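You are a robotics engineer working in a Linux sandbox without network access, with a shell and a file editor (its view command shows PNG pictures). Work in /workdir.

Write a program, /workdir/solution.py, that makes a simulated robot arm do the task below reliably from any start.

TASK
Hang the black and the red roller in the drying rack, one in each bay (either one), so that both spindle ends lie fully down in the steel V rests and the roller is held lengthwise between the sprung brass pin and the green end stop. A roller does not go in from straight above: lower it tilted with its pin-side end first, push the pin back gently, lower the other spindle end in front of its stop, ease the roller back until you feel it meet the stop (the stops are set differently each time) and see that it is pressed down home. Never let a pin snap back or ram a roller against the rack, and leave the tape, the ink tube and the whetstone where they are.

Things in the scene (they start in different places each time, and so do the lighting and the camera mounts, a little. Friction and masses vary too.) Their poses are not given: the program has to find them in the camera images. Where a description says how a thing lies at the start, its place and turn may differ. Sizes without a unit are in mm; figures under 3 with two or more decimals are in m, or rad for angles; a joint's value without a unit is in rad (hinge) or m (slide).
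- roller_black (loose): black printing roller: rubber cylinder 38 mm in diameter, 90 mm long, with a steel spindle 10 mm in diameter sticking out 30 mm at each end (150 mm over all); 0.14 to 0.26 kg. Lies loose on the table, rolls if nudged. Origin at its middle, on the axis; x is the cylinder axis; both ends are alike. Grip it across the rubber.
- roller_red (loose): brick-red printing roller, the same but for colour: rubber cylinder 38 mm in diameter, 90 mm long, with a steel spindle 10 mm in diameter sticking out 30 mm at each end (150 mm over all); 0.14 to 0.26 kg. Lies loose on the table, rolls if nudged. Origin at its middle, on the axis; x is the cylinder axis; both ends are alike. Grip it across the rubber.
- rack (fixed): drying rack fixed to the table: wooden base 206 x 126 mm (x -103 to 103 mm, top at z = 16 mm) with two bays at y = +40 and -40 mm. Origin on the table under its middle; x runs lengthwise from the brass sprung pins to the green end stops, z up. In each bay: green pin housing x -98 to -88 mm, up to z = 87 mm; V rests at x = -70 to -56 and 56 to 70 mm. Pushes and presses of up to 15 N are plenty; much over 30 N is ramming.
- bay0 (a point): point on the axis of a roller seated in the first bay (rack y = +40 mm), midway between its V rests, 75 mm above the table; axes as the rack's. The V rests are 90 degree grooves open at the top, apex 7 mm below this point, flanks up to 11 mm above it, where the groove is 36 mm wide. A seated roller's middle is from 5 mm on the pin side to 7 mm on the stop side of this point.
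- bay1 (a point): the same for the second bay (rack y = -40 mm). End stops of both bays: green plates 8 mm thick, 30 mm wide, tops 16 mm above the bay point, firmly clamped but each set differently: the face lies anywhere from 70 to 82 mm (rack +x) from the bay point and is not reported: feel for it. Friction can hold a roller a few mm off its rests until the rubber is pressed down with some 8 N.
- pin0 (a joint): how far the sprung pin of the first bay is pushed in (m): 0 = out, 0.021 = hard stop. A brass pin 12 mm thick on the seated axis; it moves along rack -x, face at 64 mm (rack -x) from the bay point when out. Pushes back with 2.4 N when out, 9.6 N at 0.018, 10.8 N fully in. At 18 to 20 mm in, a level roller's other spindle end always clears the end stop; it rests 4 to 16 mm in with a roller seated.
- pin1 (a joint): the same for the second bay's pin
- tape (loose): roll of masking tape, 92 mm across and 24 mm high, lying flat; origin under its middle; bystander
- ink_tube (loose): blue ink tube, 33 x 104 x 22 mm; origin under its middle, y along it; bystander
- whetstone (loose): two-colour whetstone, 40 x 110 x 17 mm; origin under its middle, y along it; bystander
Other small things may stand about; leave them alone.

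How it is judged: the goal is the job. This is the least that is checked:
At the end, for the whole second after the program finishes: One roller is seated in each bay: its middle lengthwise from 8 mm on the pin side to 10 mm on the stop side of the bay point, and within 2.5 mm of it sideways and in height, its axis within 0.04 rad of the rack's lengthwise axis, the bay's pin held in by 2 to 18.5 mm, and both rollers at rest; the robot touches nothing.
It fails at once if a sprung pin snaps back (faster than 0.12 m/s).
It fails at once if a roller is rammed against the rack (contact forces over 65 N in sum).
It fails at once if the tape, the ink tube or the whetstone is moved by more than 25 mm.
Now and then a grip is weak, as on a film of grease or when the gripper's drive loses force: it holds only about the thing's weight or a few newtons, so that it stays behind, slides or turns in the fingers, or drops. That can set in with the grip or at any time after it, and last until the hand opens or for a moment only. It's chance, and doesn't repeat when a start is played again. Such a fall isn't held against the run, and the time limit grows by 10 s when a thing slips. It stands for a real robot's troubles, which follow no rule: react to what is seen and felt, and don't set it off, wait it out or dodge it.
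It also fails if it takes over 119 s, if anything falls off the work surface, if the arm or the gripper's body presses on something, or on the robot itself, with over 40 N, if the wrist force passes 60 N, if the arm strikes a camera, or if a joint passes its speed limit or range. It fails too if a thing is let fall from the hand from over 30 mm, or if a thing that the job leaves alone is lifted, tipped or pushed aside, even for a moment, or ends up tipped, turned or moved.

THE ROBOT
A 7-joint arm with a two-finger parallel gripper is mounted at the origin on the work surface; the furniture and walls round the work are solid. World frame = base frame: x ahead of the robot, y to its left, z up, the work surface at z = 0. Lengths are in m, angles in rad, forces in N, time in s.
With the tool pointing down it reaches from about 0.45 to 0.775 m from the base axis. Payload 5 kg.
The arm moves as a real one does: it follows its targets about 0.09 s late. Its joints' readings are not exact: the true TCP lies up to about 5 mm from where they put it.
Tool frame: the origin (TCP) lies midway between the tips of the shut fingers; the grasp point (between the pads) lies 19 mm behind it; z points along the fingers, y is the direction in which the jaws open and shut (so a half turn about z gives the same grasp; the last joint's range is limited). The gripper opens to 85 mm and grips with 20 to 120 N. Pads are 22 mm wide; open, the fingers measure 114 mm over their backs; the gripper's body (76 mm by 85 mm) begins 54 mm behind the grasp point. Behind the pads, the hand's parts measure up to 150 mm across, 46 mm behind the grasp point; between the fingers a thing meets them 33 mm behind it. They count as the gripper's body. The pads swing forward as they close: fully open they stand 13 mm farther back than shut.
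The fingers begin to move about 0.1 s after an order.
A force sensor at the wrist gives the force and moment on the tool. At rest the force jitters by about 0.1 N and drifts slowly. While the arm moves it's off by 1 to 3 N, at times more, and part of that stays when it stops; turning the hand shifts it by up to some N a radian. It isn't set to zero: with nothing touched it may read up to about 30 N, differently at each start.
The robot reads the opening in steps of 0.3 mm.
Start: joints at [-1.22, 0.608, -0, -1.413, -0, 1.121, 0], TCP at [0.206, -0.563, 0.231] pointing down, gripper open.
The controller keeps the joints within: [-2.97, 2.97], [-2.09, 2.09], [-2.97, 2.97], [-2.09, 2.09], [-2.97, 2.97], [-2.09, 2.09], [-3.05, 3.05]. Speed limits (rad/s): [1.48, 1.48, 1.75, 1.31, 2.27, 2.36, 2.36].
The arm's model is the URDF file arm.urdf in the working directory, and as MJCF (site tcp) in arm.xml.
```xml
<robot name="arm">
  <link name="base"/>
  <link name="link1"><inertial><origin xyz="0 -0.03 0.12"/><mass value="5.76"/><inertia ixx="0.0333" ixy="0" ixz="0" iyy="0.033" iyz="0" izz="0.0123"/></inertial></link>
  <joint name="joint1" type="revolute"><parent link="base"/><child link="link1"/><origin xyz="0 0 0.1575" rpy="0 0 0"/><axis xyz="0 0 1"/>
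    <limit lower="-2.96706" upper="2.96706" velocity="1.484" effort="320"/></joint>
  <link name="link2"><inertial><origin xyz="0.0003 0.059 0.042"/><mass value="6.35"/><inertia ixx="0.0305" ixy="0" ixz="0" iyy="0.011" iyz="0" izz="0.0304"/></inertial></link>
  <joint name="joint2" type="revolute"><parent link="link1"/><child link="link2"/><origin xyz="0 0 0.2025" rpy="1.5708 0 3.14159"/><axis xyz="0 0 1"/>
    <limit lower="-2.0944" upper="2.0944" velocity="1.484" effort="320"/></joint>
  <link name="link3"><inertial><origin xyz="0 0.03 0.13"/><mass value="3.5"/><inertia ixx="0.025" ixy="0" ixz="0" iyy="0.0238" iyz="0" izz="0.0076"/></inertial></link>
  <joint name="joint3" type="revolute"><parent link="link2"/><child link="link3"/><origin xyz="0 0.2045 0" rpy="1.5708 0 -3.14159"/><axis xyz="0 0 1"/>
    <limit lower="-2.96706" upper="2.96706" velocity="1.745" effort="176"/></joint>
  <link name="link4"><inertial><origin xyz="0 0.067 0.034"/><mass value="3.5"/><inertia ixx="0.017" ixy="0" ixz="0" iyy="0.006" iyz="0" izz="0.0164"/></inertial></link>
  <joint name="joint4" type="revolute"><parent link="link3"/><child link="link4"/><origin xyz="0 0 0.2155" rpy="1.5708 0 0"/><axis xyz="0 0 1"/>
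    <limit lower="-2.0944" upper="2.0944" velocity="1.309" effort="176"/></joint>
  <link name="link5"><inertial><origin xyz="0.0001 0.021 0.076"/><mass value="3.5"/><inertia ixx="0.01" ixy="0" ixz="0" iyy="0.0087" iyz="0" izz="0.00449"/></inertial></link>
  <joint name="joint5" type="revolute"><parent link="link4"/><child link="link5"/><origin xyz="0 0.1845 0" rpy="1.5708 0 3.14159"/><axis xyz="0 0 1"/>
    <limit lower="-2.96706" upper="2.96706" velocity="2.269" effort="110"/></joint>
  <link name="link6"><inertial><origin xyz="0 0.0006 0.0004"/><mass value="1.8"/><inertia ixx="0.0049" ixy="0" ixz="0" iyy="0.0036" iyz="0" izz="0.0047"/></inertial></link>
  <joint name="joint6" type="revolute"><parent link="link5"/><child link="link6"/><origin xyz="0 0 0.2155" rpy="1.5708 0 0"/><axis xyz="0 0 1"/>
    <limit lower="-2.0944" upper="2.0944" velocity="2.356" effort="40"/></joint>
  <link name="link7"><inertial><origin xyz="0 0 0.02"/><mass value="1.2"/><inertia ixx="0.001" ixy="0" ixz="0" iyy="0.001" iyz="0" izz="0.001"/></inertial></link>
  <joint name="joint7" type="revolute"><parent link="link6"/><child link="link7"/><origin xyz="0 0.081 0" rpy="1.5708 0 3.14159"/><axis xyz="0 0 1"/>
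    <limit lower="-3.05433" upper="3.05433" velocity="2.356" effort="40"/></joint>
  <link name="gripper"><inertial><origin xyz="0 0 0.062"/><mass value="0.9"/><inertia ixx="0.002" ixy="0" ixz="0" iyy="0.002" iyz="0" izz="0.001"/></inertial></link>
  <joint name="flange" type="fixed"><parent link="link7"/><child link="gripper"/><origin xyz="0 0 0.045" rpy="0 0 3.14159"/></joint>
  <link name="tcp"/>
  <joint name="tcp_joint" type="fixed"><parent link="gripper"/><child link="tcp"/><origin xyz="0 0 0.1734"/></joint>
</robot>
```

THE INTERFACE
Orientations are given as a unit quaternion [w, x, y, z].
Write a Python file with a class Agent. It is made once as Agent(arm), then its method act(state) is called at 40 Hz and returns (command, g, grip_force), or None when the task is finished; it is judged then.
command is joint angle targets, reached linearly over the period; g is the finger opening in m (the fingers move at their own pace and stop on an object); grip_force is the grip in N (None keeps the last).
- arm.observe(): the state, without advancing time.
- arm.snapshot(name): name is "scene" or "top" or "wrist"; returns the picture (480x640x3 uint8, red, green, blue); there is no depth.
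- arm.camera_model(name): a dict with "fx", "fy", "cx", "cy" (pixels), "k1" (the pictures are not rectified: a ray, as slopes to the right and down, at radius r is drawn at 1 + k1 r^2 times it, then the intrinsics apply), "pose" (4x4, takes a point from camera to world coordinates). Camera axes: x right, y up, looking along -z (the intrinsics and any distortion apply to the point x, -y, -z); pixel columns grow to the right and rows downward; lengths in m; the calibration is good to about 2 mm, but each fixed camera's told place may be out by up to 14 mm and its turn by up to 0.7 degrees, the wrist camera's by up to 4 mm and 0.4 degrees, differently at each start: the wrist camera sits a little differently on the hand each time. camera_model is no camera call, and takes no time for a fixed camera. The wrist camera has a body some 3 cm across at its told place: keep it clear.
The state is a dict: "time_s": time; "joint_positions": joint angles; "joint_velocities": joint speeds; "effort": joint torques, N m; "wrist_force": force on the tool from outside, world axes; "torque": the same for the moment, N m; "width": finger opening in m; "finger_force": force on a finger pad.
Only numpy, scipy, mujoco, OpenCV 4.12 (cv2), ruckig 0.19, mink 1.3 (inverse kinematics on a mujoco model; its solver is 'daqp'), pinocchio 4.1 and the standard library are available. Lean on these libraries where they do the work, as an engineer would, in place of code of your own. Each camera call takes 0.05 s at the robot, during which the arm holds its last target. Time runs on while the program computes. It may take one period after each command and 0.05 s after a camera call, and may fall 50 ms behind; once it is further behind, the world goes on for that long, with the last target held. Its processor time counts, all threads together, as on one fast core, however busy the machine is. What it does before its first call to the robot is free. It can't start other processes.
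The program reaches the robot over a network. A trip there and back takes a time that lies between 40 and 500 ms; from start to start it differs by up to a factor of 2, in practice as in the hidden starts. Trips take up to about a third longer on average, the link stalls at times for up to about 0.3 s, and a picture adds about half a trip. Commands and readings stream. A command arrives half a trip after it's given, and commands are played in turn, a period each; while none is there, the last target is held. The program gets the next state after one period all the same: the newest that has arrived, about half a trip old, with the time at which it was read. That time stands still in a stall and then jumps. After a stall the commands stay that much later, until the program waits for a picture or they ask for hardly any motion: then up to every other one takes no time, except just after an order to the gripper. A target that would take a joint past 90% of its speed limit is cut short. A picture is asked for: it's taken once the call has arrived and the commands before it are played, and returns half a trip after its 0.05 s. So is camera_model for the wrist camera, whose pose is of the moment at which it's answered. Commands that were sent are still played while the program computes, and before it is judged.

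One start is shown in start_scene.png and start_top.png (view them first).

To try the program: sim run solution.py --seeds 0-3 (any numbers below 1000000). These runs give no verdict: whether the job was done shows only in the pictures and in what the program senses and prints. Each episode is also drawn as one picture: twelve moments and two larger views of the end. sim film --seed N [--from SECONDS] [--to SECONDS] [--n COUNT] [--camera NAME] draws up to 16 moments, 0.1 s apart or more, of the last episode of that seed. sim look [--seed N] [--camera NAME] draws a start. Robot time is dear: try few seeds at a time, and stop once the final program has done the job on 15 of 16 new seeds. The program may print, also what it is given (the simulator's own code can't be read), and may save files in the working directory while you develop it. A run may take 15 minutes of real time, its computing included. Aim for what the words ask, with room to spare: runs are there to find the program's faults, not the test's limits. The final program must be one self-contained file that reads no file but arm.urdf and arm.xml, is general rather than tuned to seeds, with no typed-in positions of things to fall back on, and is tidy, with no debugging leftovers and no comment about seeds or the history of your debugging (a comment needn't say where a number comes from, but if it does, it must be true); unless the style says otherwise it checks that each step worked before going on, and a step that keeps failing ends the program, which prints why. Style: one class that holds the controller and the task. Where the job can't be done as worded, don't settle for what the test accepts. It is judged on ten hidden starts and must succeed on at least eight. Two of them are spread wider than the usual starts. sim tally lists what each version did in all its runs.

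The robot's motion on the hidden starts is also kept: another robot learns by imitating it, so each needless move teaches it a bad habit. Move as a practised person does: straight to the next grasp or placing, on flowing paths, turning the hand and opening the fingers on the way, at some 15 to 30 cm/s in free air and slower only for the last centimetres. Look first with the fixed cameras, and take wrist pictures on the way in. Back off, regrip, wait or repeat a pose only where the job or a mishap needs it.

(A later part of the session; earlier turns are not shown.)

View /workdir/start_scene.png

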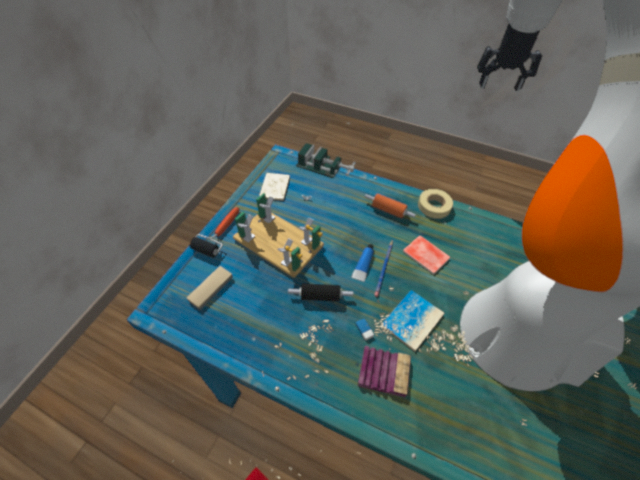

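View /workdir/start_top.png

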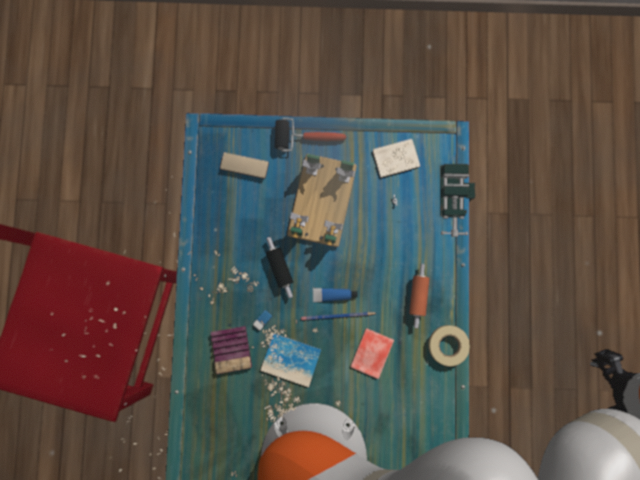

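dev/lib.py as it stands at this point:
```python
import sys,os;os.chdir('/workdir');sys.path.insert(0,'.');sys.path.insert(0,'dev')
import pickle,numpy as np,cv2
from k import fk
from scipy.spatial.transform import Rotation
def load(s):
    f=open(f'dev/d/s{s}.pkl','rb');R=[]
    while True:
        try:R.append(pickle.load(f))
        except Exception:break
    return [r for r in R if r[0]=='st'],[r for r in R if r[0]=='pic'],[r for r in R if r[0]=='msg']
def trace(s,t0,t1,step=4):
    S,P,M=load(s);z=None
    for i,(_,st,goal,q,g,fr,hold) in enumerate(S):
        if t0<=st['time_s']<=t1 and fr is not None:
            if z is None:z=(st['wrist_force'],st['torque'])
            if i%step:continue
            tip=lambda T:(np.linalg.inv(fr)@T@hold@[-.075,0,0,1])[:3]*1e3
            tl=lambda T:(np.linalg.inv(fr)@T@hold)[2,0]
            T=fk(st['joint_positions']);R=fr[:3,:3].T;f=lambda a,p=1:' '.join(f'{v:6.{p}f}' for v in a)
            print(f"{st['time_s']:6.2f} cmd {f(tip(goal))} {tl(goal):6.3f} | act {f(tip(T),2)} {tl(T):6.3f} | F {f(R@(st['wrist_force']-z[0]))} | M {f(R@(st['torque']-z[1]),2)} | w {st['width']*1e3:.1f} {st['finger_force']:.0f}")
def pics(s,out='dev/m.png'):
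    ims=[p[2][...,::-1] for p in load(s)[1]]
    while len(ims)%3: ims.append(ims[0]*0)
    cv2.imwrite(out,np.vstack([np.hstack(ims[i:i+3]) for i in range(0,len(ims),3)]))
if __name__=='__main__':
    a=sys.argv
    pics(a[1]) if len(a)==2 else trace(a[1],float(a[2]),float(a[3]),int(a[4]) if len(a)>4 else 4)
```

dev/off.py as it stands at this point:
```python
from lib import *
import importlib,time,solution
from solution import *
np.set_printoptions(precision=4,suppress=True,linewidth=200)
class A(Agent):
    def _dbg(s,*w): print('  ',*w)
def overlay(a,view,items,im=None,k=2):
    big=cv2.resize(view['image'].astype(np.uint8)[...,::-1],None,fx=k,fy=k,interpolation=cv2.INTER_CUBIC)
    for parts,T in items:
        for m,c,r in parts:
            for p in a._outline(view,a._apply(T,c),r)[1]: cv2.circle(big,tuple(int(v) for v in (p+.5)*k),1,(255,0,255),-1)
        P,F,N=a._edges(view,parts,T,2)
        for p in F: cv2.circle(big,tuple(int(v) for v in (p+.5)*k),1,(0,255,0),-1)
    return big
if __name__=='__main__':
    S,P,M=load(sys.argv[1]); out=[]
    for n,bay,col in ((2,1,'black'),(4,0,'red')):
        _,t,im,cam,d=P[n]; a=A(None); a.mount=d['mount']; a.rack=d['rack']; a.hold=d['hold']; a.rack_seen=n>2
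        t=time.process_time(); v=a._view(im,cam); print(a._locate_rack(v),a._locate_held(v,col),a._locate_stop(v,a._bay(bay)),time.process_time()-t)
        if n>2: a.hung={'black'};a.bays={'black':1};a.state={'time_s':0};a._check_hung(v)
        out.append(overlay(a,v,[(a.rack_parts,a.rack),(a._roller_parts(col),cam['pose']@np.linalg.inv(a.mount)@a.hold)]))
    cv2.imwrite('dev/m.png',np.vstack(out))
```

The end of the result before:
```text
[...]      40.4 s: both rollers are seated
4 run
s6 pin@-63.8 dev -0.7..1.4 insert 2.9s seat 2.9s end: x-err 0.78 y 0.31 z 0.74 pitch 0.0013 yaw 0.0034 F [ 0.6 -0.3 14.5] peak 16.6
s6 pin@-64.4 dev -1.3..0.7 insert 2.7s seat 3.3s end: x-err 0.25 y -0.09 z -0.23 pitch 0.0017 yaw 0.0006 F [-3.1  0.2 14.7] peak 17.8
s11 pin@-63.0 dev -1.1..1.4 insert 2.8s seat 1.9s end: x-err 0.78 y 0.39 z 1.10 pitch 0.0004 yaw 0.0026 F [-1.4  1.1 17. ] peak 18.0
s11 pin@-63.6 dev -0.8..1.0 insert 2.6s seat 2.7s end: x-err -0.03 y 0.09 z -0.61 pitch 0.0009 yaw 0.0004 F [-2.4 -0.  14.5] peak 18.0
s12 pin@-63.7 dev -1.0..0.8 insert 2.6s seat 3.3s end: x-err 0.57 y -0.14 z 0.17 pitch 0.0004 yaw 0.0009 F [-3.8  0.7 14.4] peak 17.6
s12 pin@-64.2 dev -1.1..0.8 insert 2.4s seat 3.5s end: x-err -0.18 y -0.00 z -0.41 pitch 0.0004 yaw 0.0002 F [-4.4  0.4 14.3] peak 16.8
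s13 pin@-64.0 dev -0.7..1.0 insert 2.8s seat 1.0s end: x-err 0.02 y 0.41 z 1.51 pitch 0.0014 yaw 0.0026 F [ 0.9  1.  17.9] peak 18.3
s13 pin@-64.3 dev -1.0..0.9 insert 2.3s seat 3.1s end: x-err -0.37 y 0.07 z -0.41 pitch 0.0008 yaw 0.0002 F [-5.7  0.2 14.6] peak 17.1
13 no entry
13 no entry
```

```bash
cd /workdir; grep -A32 "seed 6" dev/last.txt | grep -e grasp -e "s: roller"; python3 - <<'E'
import sys;sys.path.insert(0,'/workdir/dev')
from lib import *
S,P,M=load(6)
for i,(_,st,goal,q,g,fr,hold) in enumerate(S):
    t=st['time_s']
    if (17.2<t<19.4 or 23.5<t<25.6) and i%4==0: print(f"{t:.2f} cmd",(goal[:3,3]*1e3).round(1),(fk(st['joint_positions'])[:3,3]*1e3).round(1),g,round(st['width']*1e3,1),round(st['finger_force']),st['wrist_force'].round(1))
E
cat > dev/cal4.py <<'E'
from off import *
D=[]
a=Agent(None)
for s in (0,1,2,4,5,6,7,8,9,10,11,12,13):
    S,P,M=load(s)
    for _,t,im,cam,d in P:
        if any(m[2].startswith('rack') for m in M if abs(m[1]-t)<1e-6):
            a.rack=d['rack']; a.rack_seen=False; v=a._view(im,cam); a._locate_rack(v); y=(np.linalg.inv(a.rack)@cam['pose'])[1,3]
            D.append(dict(s=s,v=v,rack=a.rack,side=0 if y>.03 else (1 if y<-.07 else 2)))
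if __name__=='__main__':
  for side in (1,0,2):
    R={}
    for e in D:
        if e['side']!=side: continue
        v=e['v']
        for i,p in enumerate(a.rack_parts):
            X,F,N=a._edges(v,[p],e['rack'],2)
            m=((F-a._project(v,a._apply(e['rack'],X)))*N).sum(1)
            for n,mm in zip(N,m): R.setdefault((i,p[0],'RDLU'[int(np.round(np.arctan2(n[1],n[0])/np.pi*2))%4]),[]).append(mm)
    n=sum(e['side']==side for e in D); print('view',side,n)
    print('; '.join(f"{k[0]}{k[1][0]}{k[2]} {np.median(R[k]):+.2f}({len(R[k])/n:.0f})" for k in sorted(R) if len(R[k])>2*n))
E
python3 dev/cal4.py
```

```text
      3.3 s: roller red [ 0.4938 -0.2517  0.0212] 111 [ 0.496 -0.256  0.019]
      3.3 s: grasp 0.01 -1.0 [0.01, 0.01, 0.01, 0.01, 0.01, 0.01, 0.01]
     16.5 s: roller black [0.4763 0.1135 0.0212] 114 [0.4738 0.1163 0.019 ]
     16.5 s: grasp 0.01 -1.0 [0.01, 0.01, 0.01, 0.01, 0.01, 0.01, 0.01]
     20.4 s: roller black [0.4756 0.1127 0.0217] 98 [0.4761 0.1135 0.0368]
     21.1 s: roller black [0.476  0.1128 0.0211] 100 [0.4756 0.1127 0.0203]
     21.1 s: grasp 0.01 -1.0 [0.01, 0.01, 0.01, 0.01, 0.01, 0.01, 0.01]
     26.6 s: roller black [0.4758 0.1123 0.0215] 100 [0.4758 0.1127 0.0382]
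     27.2 s: roller black [0.4761 0.1125 0.0212] 100 [0.4758 0.1123 0.0202]
     27.2 s: grasp 0.01 -1.0 [0.01, 0.01, 0.01, 0.01, 0.01, 0.01, 0.01]
17.23 cmd [476.3 113.5  16.8] [475.2 112.8  77.9] 0.058 58.1 0 [-7.5 12.6 -3.3]
17.32 cmd [476.3 113.5   8. ] [475.6 113.3  69.2] 0.058 58.1 0 [-8.7 12.6 -0.8]
17.43 cmd [476.3 113.5   6.1] [476.5 113.6  58.7] 0.058 58.1 0 [-7.5 12.8  1.9]
17.51 cmd [476.3 113.5   6.1] [476.5 113.6  44.8] 0.0 58.1 0 [-5.9 13.3  1.7]
17.62 cmd [476.3 113.5   6.1] [476.3 113.5  23.6] 0.0 58.1 0 [-8.1 12.2 -0.8]
17.73 cmd [476.3 113.5   6.1] [476.1 113.5  11.4] 0.0 58.1 0 [-7.3 12.5 -0.1]
17.82 cmd [476.3 113.5   6.1] [476.1 113.5   7. ] 0.0 58.1 0 [-8.  12.4  0.6]
17.93 cmd [476.3 113.5   6.1] [476.2 113.5   6.1] 0.0 53.4 0 [-7.6 11.8  1.4]
18.02 cmd [476.3 113.5   6.1] [476.3 113.6   6.1] 0.0 38.4 0 [-7.7 12.1  1.4]
18.12 cmd [476.3 113.5   7.1] [476.3 113.6   6.4] 0.0 36.0 68 [-11.9  11.2  18.9]
18.23 cmd [476.3 113.5  13.9] [476.3 113.6   6.4] 0.0 36.0 68 [-11.9  11.1  18.6]
18.33 cmd [476.3 113.5  29.6] [476.2 113.5   6.1] 0.0 37.4 16 [-8.1 11.8 -0.1]
18.43 cmd [476.3 113.5  52.5] [476.2 113.5   6.1] 0.0 37.7 8 [-7.9 12.2  0.7]
18.53 cmd [476.3 113.5  77.4] [476.2 113.5   7.3] 0.0 37.7 8 [-7.7 12.5 -0.2]
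18.62 cmd [476.3 113.5 101.3] [476.1 113.5  13. ] 0.0 37.7 7 [-6.8 11.8 -1.4]
18.73 cmd [477.  113.  118.9] [476.1 113.5  27.2] 0.0 32.3 1 [-7.6 13.2  2.7]
18.83 cmd [478.9 111.4 126.8] [476.2 113.5  50.7] 0.0 15.0 0 [-8.6 13.8  1.6]
18.92 cmd [480.6 110.  129.3] [476.3 113.5  71.2] 0.0 1.7 0 [-9.1 10.7  2.6]
19.02 cmd [480.9 109.8 129.6] [476.5 113.5  97.1] 0.058 0.0 0 [-8.6 13.7  3.2]
19.12 cmd [480.9 109.8 129.6] [477.2 113.1 115.7] 0.058 0.0 0 [-9.9 11.7  4.2]
19.23 cmd [480.9 109.8 129.9] [479.  111.6 125.8] 0.058 0.0 0 [-9.4 12.2  1.6]
19.32 cmd [479.8 109.2 133. ] [480.4 110.3 128.9] 0.058 0.0 0 [-7.5 12.   1.7]
23.59 cmd [476.  112.8  12.1] [476.  112.8  21.5] 0.058 58.1 0 [-7.8 12.1  2.4]
23.68 cmd [476.  112.8   9.2] [476.  112.8  18.7] 0.058 58.1 0 [-7.9 11.7  2.3]
23.78 cmd [476.  112.8   6.9] [476.  112.8  15.9] 0.058 58.1 0 [-8.2 12.3  1.8]
23.88 cmd [476.  112.8   6.1] [476.  112.8  13.1] 0.058 58.1 0 [-7.9 12.5  1.6]
23.98 cmd [476.  112.8   6.1] [476.  112.8  10.1] 0.0 58.1 0 [-7.2 12.4  1.1]
24.07 cmd [476.  112.8   6.1] [476.  112.8   7.8] 0.0 58.1 0 [-7.3 12.1  1.6]
24.18 cmd [476.  112.8   6.1] [476.  112.8   6.3] 0.0 58.1 0 [-7.9 11.9  1.6]
24.28 cmd [476.  112.8   6.1] [476.  112.8   6.1] 0.0 58.1 0 [-7.7 11.8  1.8]
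24.38 cmd [476.  112.8   6.1] [476.  112.8   6.1] 0.0 44.9 0 [-7.7 11.9  1.6]
24.48 cmd [476.  112.8   6.5] [476.2 112.7   6.3] 0.0 36.0 68 [-11.3   9.2  18.4]
24.57 cmd [476.  112.8  11.4] [476.1 112.7   6.3] 0.0 36.0 68 [-10.4   8.9  17.9]
24.68 cmd [476.  112.8  24.8] [476.1 112.8   6.1] 0.0 36.0 71 [-7.5 10.9  4.3]
24.76 cmd [476.  112.8  46.3] [476.  112.8   6.1] 0.0 37.4 11 [-7.9 11.8  0.5]
24.89 cmd [476.  112.8  71.1] [475.8 112.7  10.1] 0.0 37.7 7 [-7.1 11.9 -0.9]
24.97 cmd [476.  112.8  95.6] [475.8 112.8  17.8] 0.0 37.7 4 [-6.6 11.5 -0.6]
25.08 cmd [476.3 112.6 113.4] [475.9 112.8  39.1] 0.0 23.1 0 [-6.7 13.7 -0.1]
25.17 cmd [477.1 112.  121.4] [476.  112.8  58.8] 0.0 9.9 0 [-6.2 14.2  1. ]
25.29 cmd [477.6 111.5 123.8] [476.2 112.8  89.5] 0.0 0.0 0 [-7.2 12.6  4. ]
25.38 cmd [477.6 111.5 123.8] [476.4 112.7 106.4] 0.058 0.0 0 [-7.9 12.   4.4]
25.48 cmd [477.6 111.5 123.8] [477.  112.3 118.2] 0.058 0.0 0 [-7.6 11.8  3.9]
25.59 cmd [477.3 111.3 125.6] [477.6 111.7 123.2] 0.058 0.0 0 [-7.8 11.7  1.9]
view 1 13
0wD -0.03(5); 0wL -0.09(46); 0wR -1.04(18); 0wU +0.06(34); 1gD -0.59(10); 1gL +0.41(3); 1gR -0.52(6); 1gU -0.64(15); 2bD -0.74(2); 2bL +0.68(3); 2bR -1.93(3); 2bU -0.37(4); 3sD +0.06(7); 3sL -0.14(6); 3sU +0.00(12); 4sL +0.64(6); 4sR +0.33(4); 5sD +0.08(10); 5sU +0.08(8); 6sD -0.06(4); 6sR +0.50(3); 6sU +0.07(4); 9sD +0.11(6); 9sL +0.01(4); 9sU -0.28(10); 11sD -0.25(12); 11sL -0.20(6); 11sU -0.29(11); 12sU +0.01(7)
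view 0 13
0wD -0.07(9); 0wL -0.06(58); 0wR -0.22(5); 0wU +0.06(32); 1gL -0.58(7); 1gR -0.53(5); 2bL -0.50(4); 2bR +0.03(3); 2bU -0.73(3); 3sD +0.41(7); 3sL -0.15(5); 3sU +0.02(4); 4sD +0.12(7); 4sR -0.22(5); 4sU -0.20(8); 5sL -0.16(7); 5sU +0.21(6); 6sD -0.43(10); 6sR -0.18(7); 6sU -0.12(9); 7gD +0.02(9); 7gL -0.49(13); 7gR -0.16(6); 7gU -0.71(4); 9sD +0.45(5); 9sL +0.36(5); 10sD +0.11(7); 10sR -0.40(5); 10sU -0.01(8); 11sD -0.04(4); 11sL +0.15(2); 11sU +0.12(5); 12sD +0.12(9); 12sR -0.32(6); 12sU -0.06(9)
view 2 16
0wD -0.03(13); 0wR -0.02(7); 0wU +0.01(35); 1gD +0.08(9); 1gL -0.35(7); 1gR -0.44(10); 3sD +0.15(6); 3sU +0.14(6); 4sD +0.37(6); 4sR +0.44(4); 4sU +0.63(5); 5sD +0.11(7); 5sL -0.20(7); 5sU +0.06(8); 6sD +0.01(6); 6sU +0.26(3); 7gL -0.06(7); 9sD +0.15(6); 9sL +0.31(4); 9sU +0.07(5); 10sL -1.13(3); 10sU +0.43(2); 11sD +0.03(7); 11sL +0.13(6); 11sU +0.01(6); 12sD +0.11(6); 12sR +0.00(6); 12sU +0.08(7)
```

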